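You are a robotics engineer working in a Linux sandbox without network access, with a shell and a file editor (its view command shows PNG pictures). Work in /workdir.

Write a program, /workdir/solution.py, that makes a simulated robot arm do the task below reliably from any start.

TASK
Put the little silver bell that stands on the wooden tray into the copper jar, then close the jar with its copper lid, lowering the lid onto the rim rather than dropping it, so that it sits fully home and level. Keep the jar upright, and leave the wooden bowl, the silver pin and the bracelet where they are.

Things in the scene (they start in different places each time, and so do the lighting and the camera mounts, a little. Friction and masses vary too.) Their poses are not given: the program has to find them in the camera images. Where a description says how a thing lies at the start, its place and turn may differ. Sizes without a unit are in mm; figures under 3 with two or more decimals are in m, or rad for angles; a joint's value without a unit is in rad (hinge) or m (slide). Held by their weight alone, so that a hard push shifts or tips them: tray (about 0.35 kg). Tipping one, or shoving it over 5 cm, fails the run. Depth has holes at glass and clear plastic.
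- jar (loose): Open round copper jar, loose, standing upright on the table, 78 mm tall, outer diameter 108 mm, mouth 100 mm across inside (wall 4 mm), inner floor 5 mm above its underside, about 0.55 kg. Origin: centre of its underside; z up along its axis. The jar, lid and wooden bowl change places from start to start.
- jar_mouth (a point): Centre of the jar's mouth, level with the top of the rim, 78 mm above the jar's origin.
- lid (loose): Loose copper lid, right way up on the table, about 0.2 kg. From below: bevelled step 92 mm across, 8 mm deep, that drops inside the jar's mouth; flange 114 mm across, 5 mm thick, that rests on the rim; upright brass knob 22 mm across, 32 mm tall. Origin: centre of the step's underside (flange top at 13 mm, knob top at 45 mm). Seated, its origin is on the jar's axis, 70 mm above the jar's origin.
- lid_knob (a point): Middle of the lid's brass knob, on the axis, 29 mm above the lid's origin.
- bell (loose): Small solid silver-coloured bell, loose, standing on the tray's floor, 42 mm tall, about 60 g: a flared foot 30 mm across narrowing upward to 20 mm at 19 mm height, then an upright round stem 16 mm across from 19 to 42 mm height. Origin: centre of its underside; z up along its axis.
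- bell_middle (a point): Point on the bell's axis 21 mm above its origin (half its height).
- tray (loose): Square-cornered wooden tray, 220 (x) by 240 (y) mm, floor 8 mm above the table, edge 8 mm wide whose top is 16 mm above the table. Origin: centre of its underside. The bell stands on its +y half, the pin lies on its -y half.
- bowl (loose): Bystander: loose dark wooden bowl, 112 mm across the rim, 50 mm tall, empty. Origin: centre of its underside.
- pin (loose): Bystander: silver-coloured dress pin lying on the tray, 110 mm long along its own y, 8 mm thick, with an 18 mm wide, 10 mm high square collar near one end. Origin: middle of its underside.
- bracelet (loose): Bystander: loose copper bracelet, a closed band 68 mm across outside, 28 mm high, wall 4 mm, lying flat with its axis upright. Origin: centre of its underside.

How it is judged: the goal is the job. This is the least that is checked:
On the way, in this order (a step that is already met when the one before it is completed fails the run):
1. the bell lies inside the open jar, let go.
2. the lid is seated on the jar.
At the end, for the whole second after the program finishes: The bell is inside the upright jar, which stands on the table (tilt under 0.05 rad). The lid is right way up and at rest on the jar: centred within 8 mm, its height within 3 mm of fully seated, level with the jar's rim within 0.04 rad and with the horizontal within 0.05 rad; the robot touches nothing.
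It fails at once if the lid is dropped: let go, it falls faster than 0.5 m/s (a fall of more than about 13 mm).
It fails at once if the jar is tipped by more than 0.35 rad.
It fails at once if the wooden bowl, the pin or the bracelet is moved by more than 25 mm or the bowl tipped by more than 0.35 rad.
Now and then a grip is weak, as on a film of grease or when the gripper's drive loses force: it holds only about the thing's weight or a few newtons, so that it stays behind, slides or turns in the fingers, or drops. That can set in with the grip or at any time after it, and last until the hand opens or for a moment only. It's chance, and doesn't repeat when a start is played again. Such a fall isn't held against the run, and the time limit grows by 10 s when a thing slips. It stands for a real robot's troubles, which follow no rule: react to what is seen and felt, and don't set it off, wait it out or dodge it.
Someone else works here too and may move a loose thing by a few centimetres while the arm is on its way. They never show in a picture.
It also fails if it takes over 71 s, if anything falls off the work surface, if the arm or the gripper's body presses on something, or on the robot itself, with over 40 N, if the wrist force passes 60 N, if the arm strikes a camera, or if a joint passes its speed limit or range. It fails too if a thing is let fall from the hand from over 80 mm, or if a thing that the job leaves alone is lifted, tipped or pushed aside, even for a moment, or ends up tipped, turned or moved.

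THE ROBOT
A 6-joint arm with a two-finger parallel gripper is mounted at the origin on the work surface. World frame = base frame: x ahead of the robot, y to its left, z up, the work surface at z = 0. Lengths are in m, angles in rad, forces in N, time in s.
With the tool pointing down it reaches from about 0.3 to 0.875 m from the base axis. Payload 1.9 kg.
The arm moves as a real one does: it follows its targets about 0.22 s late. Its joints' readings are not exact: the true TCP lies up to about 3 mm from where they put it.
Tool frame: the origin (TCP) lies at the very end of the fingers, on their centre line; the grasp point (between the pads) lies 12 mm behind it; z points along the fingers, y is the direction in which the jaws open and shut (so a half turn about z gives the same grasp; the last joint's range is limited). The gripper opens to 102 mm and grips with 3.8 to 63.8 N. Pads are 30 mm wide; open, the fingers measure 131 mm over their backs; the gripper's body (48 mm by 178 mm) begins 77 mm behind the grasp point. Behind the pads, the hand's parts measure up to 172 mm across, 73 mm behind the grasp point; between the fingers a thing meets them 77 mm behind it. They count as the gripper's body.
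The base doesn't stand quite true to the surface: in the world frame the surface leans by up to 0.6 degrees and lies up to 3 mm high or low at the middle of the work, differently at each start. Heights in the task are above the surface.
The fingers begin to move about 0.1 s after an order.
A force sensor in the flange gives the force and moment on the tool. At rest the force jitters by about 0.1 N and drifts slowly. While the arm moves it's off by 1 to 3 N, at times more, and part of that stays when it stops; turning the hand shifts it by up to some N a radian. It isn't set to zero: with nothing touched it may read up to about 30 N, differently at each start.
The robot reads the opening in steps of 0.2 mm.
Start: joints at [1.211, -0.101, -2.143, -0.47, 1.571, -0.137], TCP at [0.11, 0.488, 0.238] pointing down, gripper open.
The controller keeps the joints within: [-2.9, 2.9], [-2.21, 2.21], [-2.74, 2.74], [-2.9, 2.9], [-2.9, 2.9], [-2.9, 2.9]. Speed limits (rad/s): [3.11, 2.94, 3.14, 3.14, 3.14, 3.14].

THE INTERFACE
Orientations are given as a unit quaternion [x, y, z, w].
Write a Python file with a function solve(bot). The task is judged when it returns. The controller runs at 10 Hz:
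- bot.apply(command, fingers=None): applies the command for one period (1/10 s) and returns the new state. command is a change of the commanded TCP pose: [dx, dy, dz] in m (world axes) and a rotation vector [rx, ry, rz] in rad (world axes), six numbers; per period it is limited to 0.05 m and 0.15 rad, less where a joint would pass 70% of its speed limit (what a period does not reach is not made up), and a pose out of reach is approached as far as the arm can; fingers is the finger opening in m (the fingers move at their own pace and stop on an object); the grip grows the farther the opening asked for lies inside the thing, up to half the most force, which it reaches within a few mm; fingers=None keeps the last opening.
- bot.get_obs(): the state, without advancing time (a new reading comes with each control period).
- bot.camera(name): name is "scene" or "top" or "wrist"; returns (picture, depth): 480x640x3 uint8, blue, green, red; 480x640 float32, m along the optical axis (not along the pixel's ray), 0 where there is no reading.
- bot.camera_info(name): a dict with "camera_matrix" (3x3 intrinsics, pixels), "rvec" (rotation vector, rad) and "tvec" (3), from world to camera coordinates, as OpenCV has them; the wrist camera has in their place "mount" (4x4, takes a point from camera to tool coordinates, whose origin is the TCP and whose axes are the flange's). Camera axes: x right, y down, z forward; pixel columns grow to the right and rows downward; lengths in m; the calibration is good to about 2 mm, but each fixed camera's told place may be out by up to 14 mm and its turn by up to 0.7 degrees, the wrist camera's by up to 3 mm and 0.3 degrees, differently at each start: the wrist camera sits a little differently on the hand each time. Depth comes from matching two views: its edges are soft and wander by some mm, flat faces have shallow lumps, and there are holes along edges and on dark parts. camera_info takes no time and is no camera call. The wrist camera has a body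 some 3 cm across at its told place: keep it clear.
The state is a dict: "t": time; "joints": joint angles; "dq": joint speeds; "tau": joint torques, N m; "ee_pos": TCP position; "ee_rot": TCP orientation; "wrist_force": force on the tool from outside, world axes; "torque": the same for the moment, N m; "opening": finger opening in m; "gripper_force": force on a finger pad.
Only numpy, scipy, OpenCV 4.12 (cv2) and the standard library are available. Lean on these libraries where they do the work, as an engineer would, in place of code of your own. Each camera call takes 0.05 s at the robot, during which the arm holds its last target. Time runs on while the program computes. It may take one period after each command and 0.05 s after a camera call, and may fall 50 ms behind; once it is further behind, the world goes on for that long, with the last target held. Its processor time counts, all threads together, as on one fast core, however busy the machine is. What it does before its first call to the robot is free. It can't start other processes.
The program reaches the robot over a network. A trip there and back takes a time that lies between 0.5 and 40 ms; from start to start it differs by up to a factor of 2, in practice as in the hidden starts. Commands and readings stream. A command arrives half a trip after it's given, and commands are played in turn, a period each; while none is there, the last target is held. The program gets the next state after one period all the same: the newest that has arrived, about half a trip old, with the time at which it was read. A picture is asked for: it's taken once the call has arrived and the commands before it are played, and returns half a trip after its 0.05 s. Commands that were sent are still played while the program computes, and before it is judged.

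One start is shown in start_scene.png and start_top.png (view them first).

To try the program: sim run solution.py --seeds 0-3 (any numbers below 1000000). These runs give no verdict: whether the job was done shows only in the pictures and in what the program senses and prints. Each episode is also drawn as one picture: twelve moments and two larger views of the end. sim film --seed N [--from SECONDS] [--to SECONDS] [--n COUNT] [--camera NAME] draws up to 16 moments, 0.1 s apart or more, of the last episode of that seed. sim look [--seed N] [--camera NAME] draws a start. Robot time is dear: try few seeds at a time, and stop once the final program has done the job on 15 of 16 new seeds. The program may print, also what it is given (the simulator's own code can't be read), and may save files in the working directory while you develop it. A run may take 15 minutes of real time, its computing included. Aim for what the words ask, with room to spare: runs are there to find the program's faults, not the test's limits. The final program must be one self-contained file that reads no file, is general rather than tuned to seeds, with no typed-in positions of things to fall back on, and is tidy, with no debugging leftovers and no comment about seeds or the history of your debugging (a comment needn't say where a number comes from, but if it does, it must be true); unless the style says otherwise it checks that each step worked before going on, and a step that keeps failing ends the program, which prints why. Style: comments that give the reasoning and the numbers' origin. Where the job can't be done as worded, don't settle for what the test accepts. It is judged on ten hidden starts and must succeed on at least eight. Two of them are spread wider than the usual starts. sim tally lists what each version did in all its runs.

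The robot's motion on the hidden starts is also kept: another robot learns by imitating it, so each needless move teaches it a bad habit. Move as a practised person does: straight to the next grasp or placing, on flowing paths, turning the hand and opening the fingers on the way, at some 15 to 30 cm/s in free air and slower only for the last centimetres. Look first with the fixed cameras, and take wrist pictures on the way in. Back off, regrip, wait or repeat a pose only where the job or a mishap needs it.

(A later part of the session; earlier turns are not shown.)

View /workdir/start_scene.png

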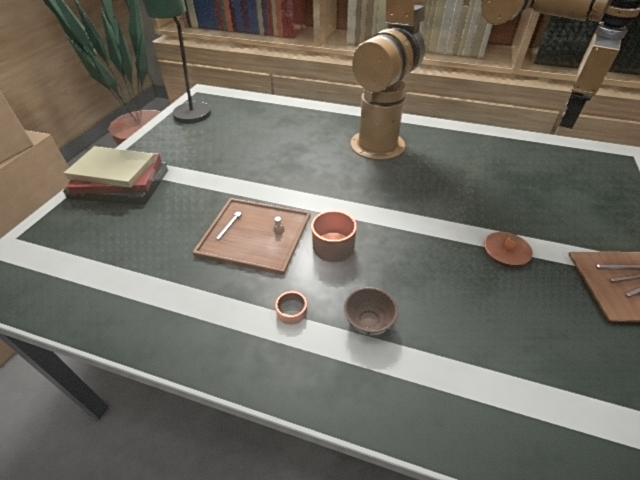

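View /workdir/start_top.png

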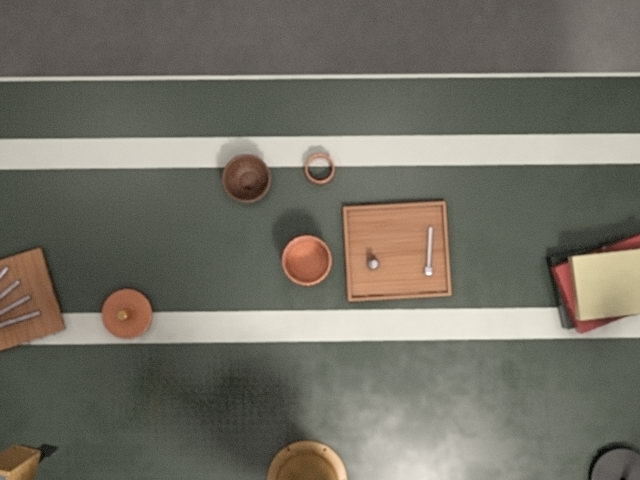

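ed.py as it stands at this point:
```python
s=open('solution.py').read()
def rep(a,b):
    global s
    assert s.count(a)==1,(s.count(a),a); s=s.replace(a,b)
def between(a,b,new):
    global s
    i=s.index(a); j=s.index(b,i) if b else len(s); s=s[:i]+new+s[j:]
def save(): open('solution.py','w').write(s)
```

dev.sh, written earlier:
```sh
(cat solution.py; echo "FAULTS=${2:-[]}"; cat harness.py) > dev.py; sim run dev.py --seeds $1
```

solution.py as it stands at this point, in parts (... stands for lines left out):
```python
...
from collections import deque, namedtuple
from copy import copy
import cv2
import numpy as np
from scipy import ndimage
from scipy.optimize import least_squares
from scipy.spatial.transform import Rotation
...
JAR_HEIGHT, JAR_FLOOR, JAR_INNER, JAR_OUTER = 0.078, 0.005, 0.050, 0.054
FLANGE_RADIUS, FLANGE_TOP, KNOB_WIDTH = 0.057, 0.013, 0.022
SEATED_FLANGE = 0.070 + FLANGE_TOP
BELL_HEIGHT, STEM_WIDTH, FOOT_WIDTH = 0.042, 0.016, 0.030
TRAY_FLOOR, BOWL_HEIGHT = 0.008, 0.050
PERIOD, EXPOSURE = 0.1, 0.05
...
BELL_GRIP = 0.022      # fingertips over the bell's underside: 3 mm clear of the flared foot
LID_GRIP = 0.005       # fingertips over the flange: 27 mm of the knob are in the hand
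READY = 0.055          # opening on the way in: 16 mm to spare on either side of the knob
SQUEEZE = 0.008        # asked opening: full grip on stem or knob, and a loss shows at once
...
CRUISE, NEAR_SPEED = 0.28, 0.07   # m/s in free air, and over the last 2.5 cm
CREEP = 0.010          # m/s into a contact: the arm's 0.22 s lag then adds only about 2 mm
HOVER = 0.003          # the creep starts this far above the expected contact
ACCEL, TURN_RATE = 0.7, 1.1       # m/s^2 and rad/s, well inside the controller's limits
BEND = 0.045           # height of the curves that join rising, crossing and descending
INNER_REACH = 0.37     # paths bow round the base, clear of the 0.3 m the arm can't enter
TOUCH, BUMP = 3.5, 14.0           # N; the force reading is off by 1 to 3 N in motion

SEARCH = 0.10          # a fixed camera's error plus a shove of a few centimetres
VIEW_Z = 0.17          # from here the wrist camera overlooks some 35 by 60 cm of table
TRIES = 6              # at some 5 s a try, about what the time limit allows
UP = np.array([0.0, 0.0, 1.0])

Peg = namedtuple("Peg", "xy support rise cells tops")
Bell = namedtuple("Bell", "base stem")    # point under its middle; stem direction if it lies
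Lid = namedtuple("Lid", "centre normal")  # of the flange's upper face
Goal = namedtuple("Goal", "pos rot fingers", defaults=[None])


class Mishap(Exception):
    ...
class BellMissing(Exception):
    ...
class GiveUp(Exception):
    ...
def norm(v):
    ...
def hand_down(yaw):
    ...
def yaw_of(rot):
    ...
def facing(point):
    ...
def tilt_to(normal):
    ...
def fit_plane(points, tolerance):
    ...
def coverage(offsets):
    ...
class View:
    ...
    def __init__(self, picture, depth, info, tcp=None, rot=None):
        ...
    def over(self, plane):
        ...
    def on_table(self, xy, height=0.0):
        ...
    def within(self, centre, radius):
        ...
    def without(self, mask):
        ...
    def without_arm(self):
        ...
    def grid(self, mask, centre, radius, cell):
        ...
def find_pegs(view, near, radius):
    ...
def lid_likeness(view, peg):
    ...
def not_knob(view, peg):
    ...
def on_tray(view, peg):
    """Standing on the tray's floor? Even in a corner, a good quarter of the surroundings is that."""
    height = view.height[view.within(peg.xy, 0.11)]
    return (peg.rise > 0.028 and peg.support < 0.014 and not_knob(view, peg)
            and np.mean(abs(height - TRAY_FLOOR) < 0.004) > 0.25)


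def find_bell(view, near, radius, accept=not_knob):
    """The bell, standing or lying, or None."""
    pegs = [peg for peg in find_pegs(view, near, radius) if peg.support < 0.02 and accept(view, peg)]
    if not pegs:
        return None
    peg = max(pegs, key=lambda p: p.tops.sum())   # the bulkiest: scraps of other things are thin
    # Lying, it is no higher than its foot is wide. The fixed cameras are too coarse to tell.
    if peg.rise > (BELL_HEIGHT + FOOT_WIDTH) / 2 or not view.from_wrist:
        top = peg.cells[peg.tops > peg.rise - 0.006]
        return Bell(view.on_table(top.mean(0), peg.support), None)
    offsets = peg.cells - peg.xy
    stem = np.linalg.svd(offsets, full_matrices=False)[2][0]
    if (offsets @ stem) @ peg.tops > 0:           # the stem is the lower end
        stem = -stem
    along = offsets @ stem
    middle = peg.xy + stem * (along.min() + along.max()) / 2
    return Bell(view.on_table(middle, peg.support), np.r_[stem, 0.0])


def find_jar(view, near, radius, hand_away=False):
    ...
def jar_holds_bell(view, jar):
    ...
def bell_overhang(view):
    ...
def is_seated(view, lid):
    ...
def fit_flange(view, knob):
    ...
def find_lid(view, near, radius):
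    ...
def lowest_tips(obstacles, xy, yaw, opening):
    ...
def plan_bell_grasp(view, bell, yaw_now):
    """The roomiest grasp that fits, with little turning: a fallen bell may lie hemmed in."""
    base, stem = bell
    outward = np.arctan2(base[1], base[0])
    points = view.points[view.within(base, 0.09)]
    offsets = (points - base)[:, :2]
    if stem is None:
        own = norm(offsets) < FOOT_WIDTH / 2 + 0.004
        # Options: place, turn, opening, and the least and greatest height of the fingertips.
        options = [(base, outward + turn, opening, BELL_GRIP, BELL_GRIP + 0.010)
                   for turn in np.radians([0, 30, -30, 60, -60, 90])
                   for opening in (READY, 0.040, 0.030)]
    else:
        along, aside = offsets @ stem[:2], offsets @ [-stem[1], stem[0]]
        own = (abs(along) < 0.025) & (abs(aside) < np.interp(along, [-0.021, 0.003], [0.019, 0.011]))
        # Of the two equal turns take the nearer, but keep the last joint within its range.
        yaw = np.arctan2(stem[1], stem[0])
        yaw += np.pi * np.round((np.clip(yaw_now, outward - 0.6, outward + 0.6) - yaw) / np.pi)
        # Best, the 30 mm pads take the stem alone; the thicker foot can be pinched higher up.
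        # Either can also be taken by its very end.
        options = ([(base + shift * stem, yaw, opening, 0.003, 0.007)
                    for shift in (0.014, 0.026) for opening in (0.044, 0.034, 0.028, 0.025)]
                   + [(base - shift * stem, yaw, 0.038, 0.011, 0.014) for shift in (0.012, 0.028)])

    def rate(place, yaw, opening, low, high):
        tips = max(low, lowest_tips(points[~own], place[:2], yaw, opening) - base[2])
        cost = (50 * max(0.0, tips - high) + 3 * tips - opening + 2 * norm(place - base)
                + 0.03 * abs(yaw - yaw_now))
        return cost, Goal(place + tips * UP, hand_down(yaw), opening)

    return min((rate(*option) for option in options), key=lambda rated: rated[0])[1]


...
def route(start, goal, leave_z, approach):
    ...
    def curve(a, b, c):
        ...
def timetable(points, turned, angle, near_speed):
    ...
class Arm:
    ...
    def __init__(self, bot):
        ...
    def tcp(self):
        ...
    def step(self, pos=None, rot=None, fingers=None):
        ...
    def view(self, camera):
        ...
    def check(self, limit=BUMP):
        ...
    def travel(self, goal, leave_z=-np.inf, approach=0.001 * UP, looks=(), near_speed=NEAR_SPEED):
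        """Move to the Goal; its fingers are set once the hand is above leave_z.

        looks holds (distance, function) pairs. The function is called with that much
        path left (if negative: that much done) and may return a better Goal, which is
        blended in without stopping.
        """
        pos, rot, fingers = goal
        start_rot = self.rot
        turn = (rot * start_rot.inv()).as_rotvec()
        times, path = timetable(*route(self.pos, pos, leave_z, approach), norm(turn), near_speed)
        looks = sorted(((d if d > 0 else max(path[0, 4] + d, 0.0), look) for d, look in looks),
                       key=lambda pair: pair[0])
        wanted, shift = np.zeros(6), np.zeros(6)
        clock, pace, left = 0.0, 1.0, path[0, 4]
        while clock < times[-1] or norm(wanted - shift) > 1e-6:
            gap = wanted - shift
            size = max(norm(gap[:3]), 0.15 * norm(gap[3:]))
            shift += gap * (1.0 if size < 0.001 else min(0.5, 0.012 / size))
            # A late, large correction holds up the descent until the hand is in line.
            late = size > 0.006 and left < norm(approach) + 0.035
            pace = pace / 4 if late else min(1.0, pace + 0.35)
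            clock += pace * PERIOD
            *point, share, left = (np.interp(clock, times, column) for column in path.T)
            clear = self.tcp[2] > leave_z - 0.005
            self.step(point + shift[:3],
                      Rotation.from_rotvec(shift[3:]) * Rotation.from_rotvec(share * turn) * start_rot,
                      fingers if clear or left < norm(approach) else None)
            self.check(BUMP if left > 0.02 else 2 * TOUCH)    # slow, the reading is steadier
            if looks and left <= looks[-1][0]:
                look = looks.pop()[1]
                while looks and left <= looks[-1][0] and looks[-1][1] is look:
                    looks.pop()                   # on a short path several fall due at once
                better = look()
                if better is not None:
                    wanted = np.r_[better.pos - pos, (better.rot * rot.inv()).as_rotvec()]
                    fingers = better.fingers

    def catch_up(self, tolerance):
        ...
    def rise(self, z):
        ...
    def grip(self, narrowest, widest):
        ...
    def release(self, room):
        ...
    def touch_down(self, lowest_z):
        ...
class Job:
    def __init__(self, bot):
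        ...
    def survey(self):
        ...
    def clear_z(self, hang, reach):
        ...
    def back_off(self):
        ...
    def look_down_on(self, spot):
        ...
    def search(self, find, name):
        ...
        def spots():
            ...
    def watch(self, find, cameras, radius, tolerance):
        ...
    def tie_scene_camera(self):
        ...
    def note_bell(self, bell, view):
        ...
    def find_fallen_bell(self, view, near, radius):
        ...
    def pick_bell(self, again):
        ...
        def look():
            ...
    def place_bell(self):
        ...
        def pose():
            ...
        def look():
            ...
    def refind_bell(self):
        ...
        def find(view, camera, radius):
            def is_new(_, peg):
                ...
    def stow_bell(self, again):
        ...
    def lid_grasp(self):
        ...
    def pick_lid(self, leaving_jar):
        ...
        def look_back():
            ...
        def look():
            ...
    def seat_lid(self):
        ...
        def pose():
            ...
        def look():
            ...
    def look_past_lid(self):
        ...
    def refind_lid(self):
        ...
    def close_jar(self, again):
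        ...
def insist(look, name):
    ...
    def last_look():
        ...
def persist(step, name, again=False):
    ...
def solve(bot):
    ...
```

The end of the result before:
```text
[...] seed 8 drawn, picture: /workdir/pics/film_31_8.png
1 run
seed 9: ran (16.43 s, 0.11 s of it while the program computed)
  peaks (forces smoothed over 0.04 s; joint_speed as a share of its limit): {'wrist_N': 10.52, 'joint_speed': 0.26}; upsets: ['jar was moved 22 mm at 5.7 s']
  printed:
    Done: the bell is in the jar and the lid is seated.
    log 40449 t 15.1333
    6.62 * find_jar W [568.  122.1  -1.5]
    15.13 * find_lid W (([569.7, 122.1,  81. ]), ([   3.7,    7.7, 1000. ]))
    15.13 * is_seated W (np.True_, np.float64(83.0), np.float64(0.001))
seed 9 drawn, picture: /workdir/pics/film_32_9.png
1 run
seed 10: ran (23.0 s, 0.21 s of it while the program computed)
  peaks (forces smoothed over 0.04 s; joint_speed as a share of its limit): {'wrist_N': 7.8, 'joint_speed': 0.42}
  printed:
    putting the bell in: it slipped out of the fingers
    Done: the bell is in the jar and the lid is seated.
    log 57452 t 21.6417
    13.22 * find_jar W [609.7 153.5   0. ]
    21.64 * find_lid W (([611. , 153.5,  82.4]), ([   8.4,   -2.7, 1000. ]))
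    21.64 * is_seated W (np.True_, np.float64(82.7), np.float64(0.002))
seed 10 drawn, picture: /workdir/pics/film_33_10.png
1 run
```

```bash
cd /workdir; cat > e11.py <<'E'
from ed import *
rep("Even in a corner, a good quarter of the surroundings is that.","Even in a corner, that fills a quarter of the surroundings.")
rep("radius) if peg.support < 0.02 and accept(view, peg)]","radius)\n            if peg.support < 0.02 and accept(view, peg)]      # on the table, tray or flange")
rep("        own = (abs(along) < 0.025) & (abs(aside) < np.interp(along, [-0.021, 0.003], [0.019, 0.011]))\n","""        half_width = np.interp(along, [-0.021, 0.003], [0.019, 0.011])   # with soft edges
        own = (abs(along) < 0.025) & (abs(aside) < half_width)
""")
rep('''            self.step(point + shift[:3],
                      Rotation.from_rotvec(shift[3:]) * Rotation.from_rotvec(share * turn) * start_rot,
''','''            planned_rot = Rotation.from_rotvec(share * turn) * start_rot
            self.step(point + shift[:3], Rotation.from_rotvec(shift[3:]) * planned_rot,
''')
rep('''        cost = (50 *''','''        # Fitting at all counts most; then a deep, wide, central grasp, then a small turn.
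        cost = (50 *''')
rep('''Peg = namedtuple''','''# A peg: the height of what it rests on, how far it rises over that, its map cells and their rises.
Peg = namedtuple''')
rep('''            shift += gap''','''            # Half of the gap each period, at 12 cm/s at most, keeps the path smooth.
            shift += gap''')
save()
E
python3 e11.py; awk 'length>100' solution.py; sim run solution.py --seeds 100-107
```

```text
seed 100: ran (18.37 s, 0.13 s of it while the program computed)
  peaks (forces smoothed over 0.04 s; joint_speed as a share of its limit): {'wrist_N': 14.41, 'joint_speed': 0.24}
  printed:
    Done: the bell is in the jar and the lid is seated.
seed 101: ran (20.82 s, 0.13 s of it while the program computed)
  peaks (forces smoothed over 0.04 s; joint_speed as a share of its limit): {'wrist_N': 11.61, 'joint_speed': 0.24}
  printed:
    closing the jar: it slipped out of the fingers
    Done: the bell is in the jar and the lid is seated.
seed 102: ran (18.75 s, 0.12 s of it while the program computed)
  peaks (forces smoothed over 0.04 s; joint_speed as a share of its limit): {'wrist_N': 12.34, 'joint_speed': 0.24}; upsets: ['jar was moved 26 mm at 1.7 s']
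  printed:
    Done: the bell is in the jar and the lid is seated.
seed 103: ran (23.15 s, 0.17 s of it while the program computed)
  peaks (forces smoothed over 0.04 s; joint_speed as a share of its limit): {'wrist_N': 7.92, 'joint_speed': 0.24}; upsets: ['jar was moved 18 mm at 2.7 s']
  printed:
    putting the bell in: it slipped out of the fingers
    Done: the bell is in the jar and the lid is seated.
seed 104: ran (20.24 s, 0.11 s of it while the program computed)
  peaks (forces smoothed over 0.04 s; joint_speed as a share of its limit): {'wrist_N': 9.94, 'joint_speed': 0.3}
  printed:
    Done: the bell is in the jar and the lid is seated.
seed 105: ran (17.52 s, 0.1 s of it while the program computed)
  peaks (forces smoothed over 0.04 s; joint_speed as a share of its limit): {'wrist_N': 11.06, 'joint_speed': 0.24}; upsets: ['jar was moved 29 mm at 7.0 s']
  printed:
    Done: the bell is in the jar and the lid is seated.
seed 106: ran (17.36 s, 0.12 s of it while the program computed)
  peaks (forces smoothed over 0.04 s; joint_speed as a share of its limit): {'wrist_N': 15.06, 'joint_speed': 0.28}
  printed:
    Done: the bell is in the jar and the lid is seated.
seed 107: ran (16.73 s, 0.11 s of it while the program computed)
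  peaks (forces smoothed over 0.04 s; joint_speed as a share of its limit): {'wrist_N': 7.98, 'joint_speed': 0.24}
  printed:
    Done: the bell is in the jar and the lid is seated.
seed 100 drawn, picture: /workdir/pics/film_41_100.png
seed 101 drawn, picture: /workdir/pics/film_41_101.png
seed 102 drawn, picture: /workdir/pics/film_41_102.png
seed 103 drawn, picture: /workdir/pics/film_41_103.png
seed 104 drawn, picture: /workdir/pics/film_41_104.png
seed 105 drawn, picture: /workdir/pics/film_41_105.png
seed 106 drawn, picture: /workdir/pics/film_41_106.png
seed 107 drawn, picture: /workdir/pics/film_41_107.png
8 run
```

```bash
cd /workdir; sim run solution.py --seeds 108-115 | grep -v drawn; sim tally | tail -4; python3 -c "
import cv2,glob,numpy as np
T=[]
for s in range(100,116):
    im=cv2.imread(glob.glob(f'pics/film_*_{s}.png')[0]);t=cv2.resize(im[675:],None,fx=.54,fy=.54,interpolation=3);cv2.putText(t,str(s),(5,235),0,.7,(0,255,255),2);T.append(t)
T+=[T[0]*0]*2
cv2.imwrite('m.png',np.vstack([np.hstack(T[k:k+3]) for k in range(0,18,3)]))"
```

View /workdir/m.png

View /workdir/pics/film_41_101.png

```text
seed 108: ran (17.06 s, 0.13 s of it while the program computed)
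  peaks (forces smoothed over 0.04 s; joint_speed as a share of its limit): {'wrist_N': 11.27, 'joint_speed': 0.23}; upsets: ['jar was moved 27 mm at 2.2 s']
  printed:
    Done: the bell is in the jar and the lid is seated.
seed 109: ran (18.46 s, 0.13 s of it while the program computed)
  peaks (forces smoothed over 0.04 s; joint_speed as a share of its limit): {'wrist_N': 9.18, 'joint_speed': 0.24}
  printed:
    Done: the bell is in the jar and the lid is seated.
seed 110: ran (20.7 s, 0.21 s of it while the program computed)
  peaks (forces smoothed over 0.04 s; joint_speed as a share of its limit): {'wrist_N': 14.3, 'joint_speed': 0.27}
  printed:
    putting the bell in: it slipped out of the fingers
    Done: the bell is in the jar and the lid is seated.
seed 111: ran (16.87 s, 0.13 s of it while the program computed)
  peaks (forces smoothed over 0.04 s; joint_speed as a share of its limit): {'wrist_N': 17.75, 'joint_speed': 0.3}
  printed:
    Done: the bell is in the jar and the lid is seated.
seed 112: ran (16.9 s, 0.17 s of it while the program computed)
  peaks (forces smoothed over 0.04 s; joint_speed as a share of its limit): {'wrist_N': 11.96, 'joint_speed': 0.26}
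  printed:
    Done: the bell is in the jar and the lid is seated.
seed 113: ran (21.56 s, 0.17 s of it while the program computed)
  peaks (forces smoothed over 0.04 s; joint_speed as a share of its limit): {'wrist_N': 13.63, 'joint_speed': 0.25}
  printed:
    putting the bell in: it slipped out of the fingers
    Done: the bell is in the jar and the lid is seated.
seed 114: ran (23.37 s, 0.24 s of it while the program computed)
  peaks (forces smoothed over 0.04 s; joint_speed as a share of its limit): {'wrist_N': 10.45, 'joint_speed': 0.27}
  printed:
    putting the bell in: it slipped out of the fingers
    closing the jar: it slipped out of the fingers
    Done: the bell is in the jar and the lid is seated.
seed 115: ran (17.94 s, 0.12 s of it while the program computed)
  peaks (forces smoothed over 0.04 s; joint_speed as a share of its limit): {'wrist_N': 10.83, 'joint_speed': 0.25}
  printed:
    Done: the bell is in the jar and the lid is seated.
8 run
version 18, dev.py: 1 runs, on seeds 8; peak wrist force 11 N, highest fall 31 mm, largest shift of a thing to be left alone 0 mm
version 19, dev.py: 1 runs, on seeds 9; peak wrist force 10 N, highest fall 0 mm, largest shift of a thing to be left alone 0 mm
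version 20, dev.py: 1 runs, on seeds 10; peak wrist force 8 N, highest fall 92 mm, largest shift of a thing to be left alone 0 mm
version 21, solution.py as it stands: 16 runs, on seeds 100-115; peak wrist force 18 N, highest fall 7 mm, largest shift of a thing to be left alone 0 mm
```

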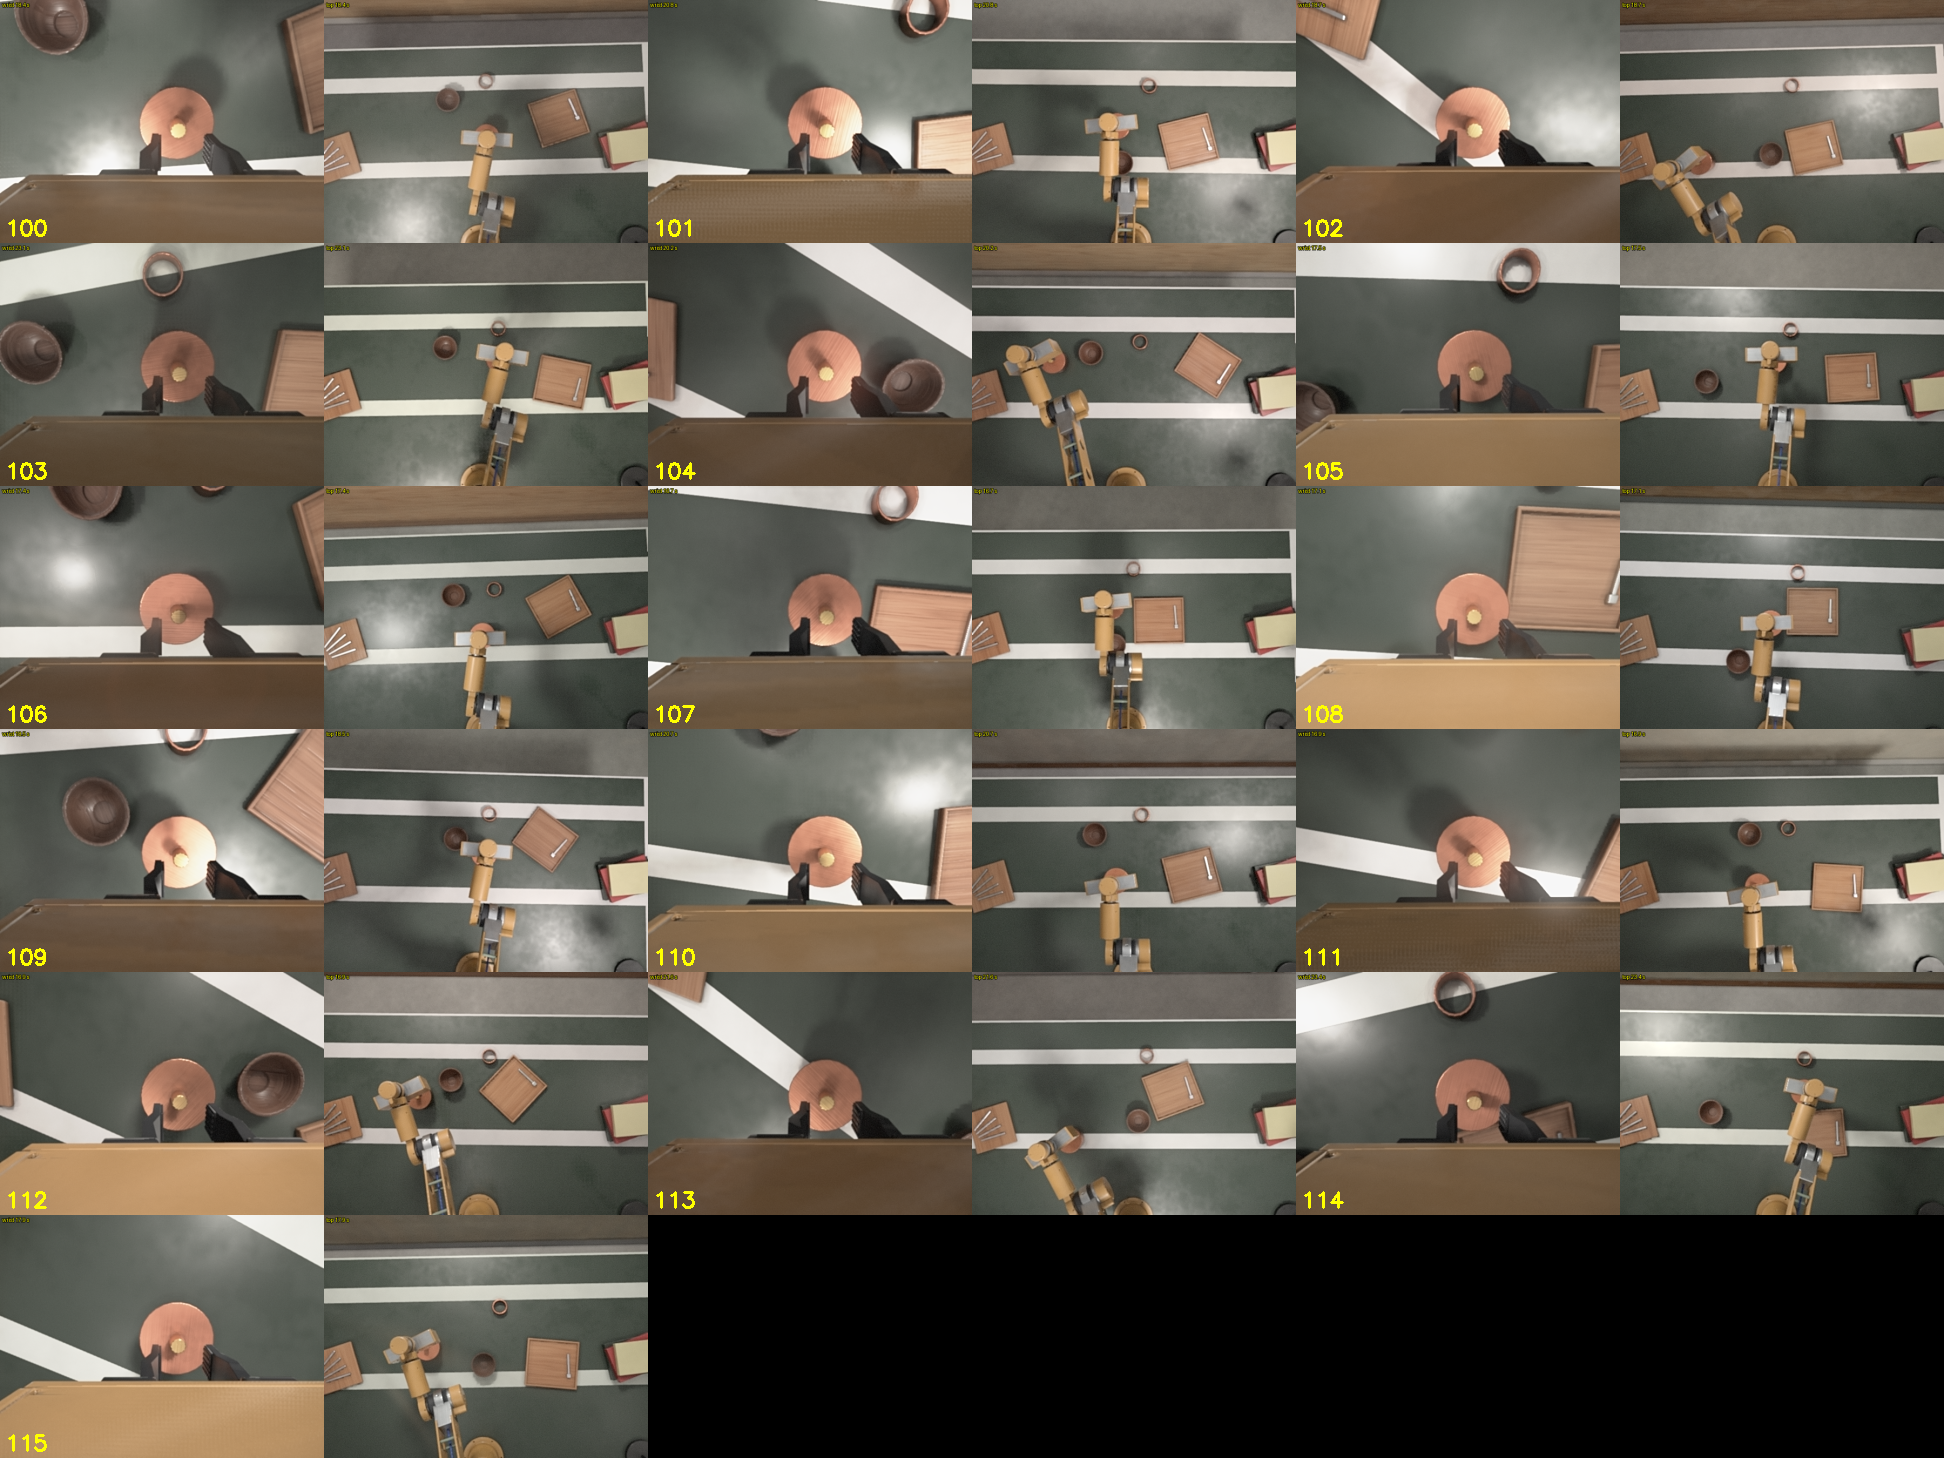

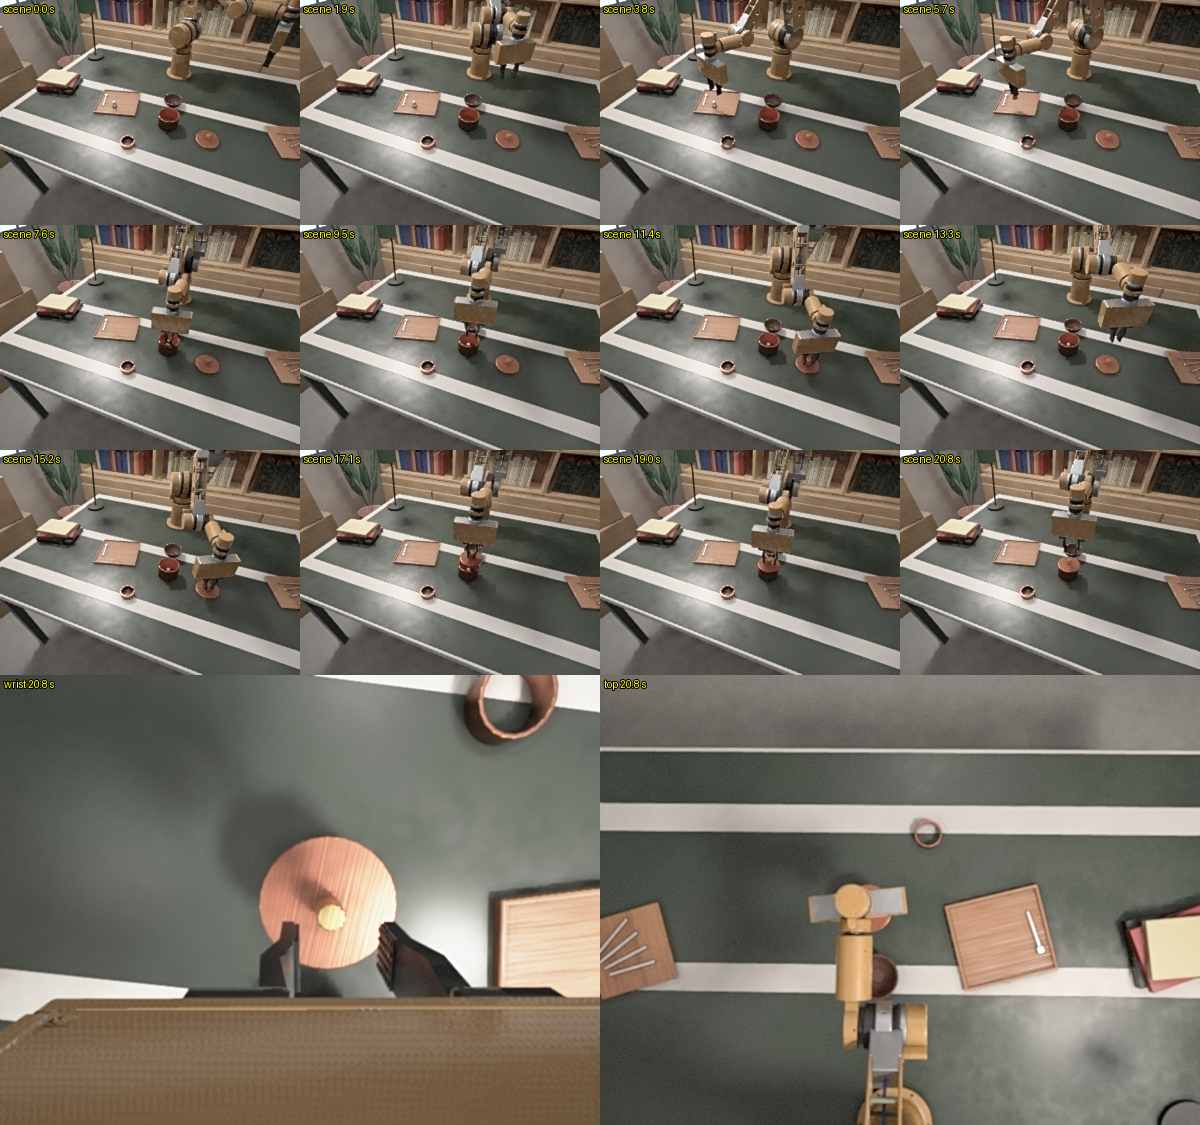

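```bash
cd /workdir; sim tally | cut -c1-170; rm -rf data __pycache__ e[0-9]*.py ed.py a.py t.py viz.py show.py probe.py probe2.py harness.py dev.py dev.sh pos.txt m.png; ls; grep -nE 'seed|open\(|pickle' solution.py
```

```text
versions 1-9: 22 runs
version 10, dev.py: 1 runs, on seeds 6; peak wrist force 0 N, highest fall 0 mm, largest shift of a thing to be left alone 0 mm
version 11, dev.py: 1 runs, on seeds 4; peak wrist force 4 N, highest fall 80 mm, largest shift of a thing to be left alone 0 mm
version 12, dev.py: 1 runs, on seeds 4; peak wrist force 3 N, highest fall 61 mm, largest shift of a thing to be left alone 0 mm
version 13, dev.py: 1 runs, on seeds 4; peak wrist force 4 N, highest fall 60 mm, largest shift of a thing to be left alone 0 mm
version 14, dev.py: 1 runs, on seeds 4; peak wrist force 8 N, highest fall 80 mm, largest shift of a thing to be left alone 0 mm
version 15, dev.py: 1 runs, on seeds 7; peak wrist force 10 N, highest fall 24 mm, largest shift of a thing to be left alone 0 mm
version 16, dev.py: 1 runs, on seeds 0; peak wrist force 32 N, highest fall 34 mm, largest shift of a thing to be left alone 0 mm
version 17, dev.py: 1 runs, on seeds 6; peak wrist force 4 N, highest fall 79 mm, largest shift of a thing to be left alone 0 mm
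version 18, dev.py: 1 runs, on seeds 8; peak wrist force 11 N, highest fall 31 mm, largest shift of a thing to be left alone 0 mm
version 19, dev.py: 1 runs, on seeds 9; peak wrist force 10 N, highest fall 0 mm, largest shift of a thing to be left alone 0 mm
version 20, dev.py: 1 runs, on seeds 10; peak wrist force 8 N, highest fall 92 mm, largest shift of a thing to be left alone 0 mm
version 21, solution.py as it stands: 16 runs, on seeds 100-115; peak wrist force 18 N, highest fall 7 mm, largest shift of a thing to be left alone 0 mm
pics
solution.py
start_scene.png
start_top.png
```

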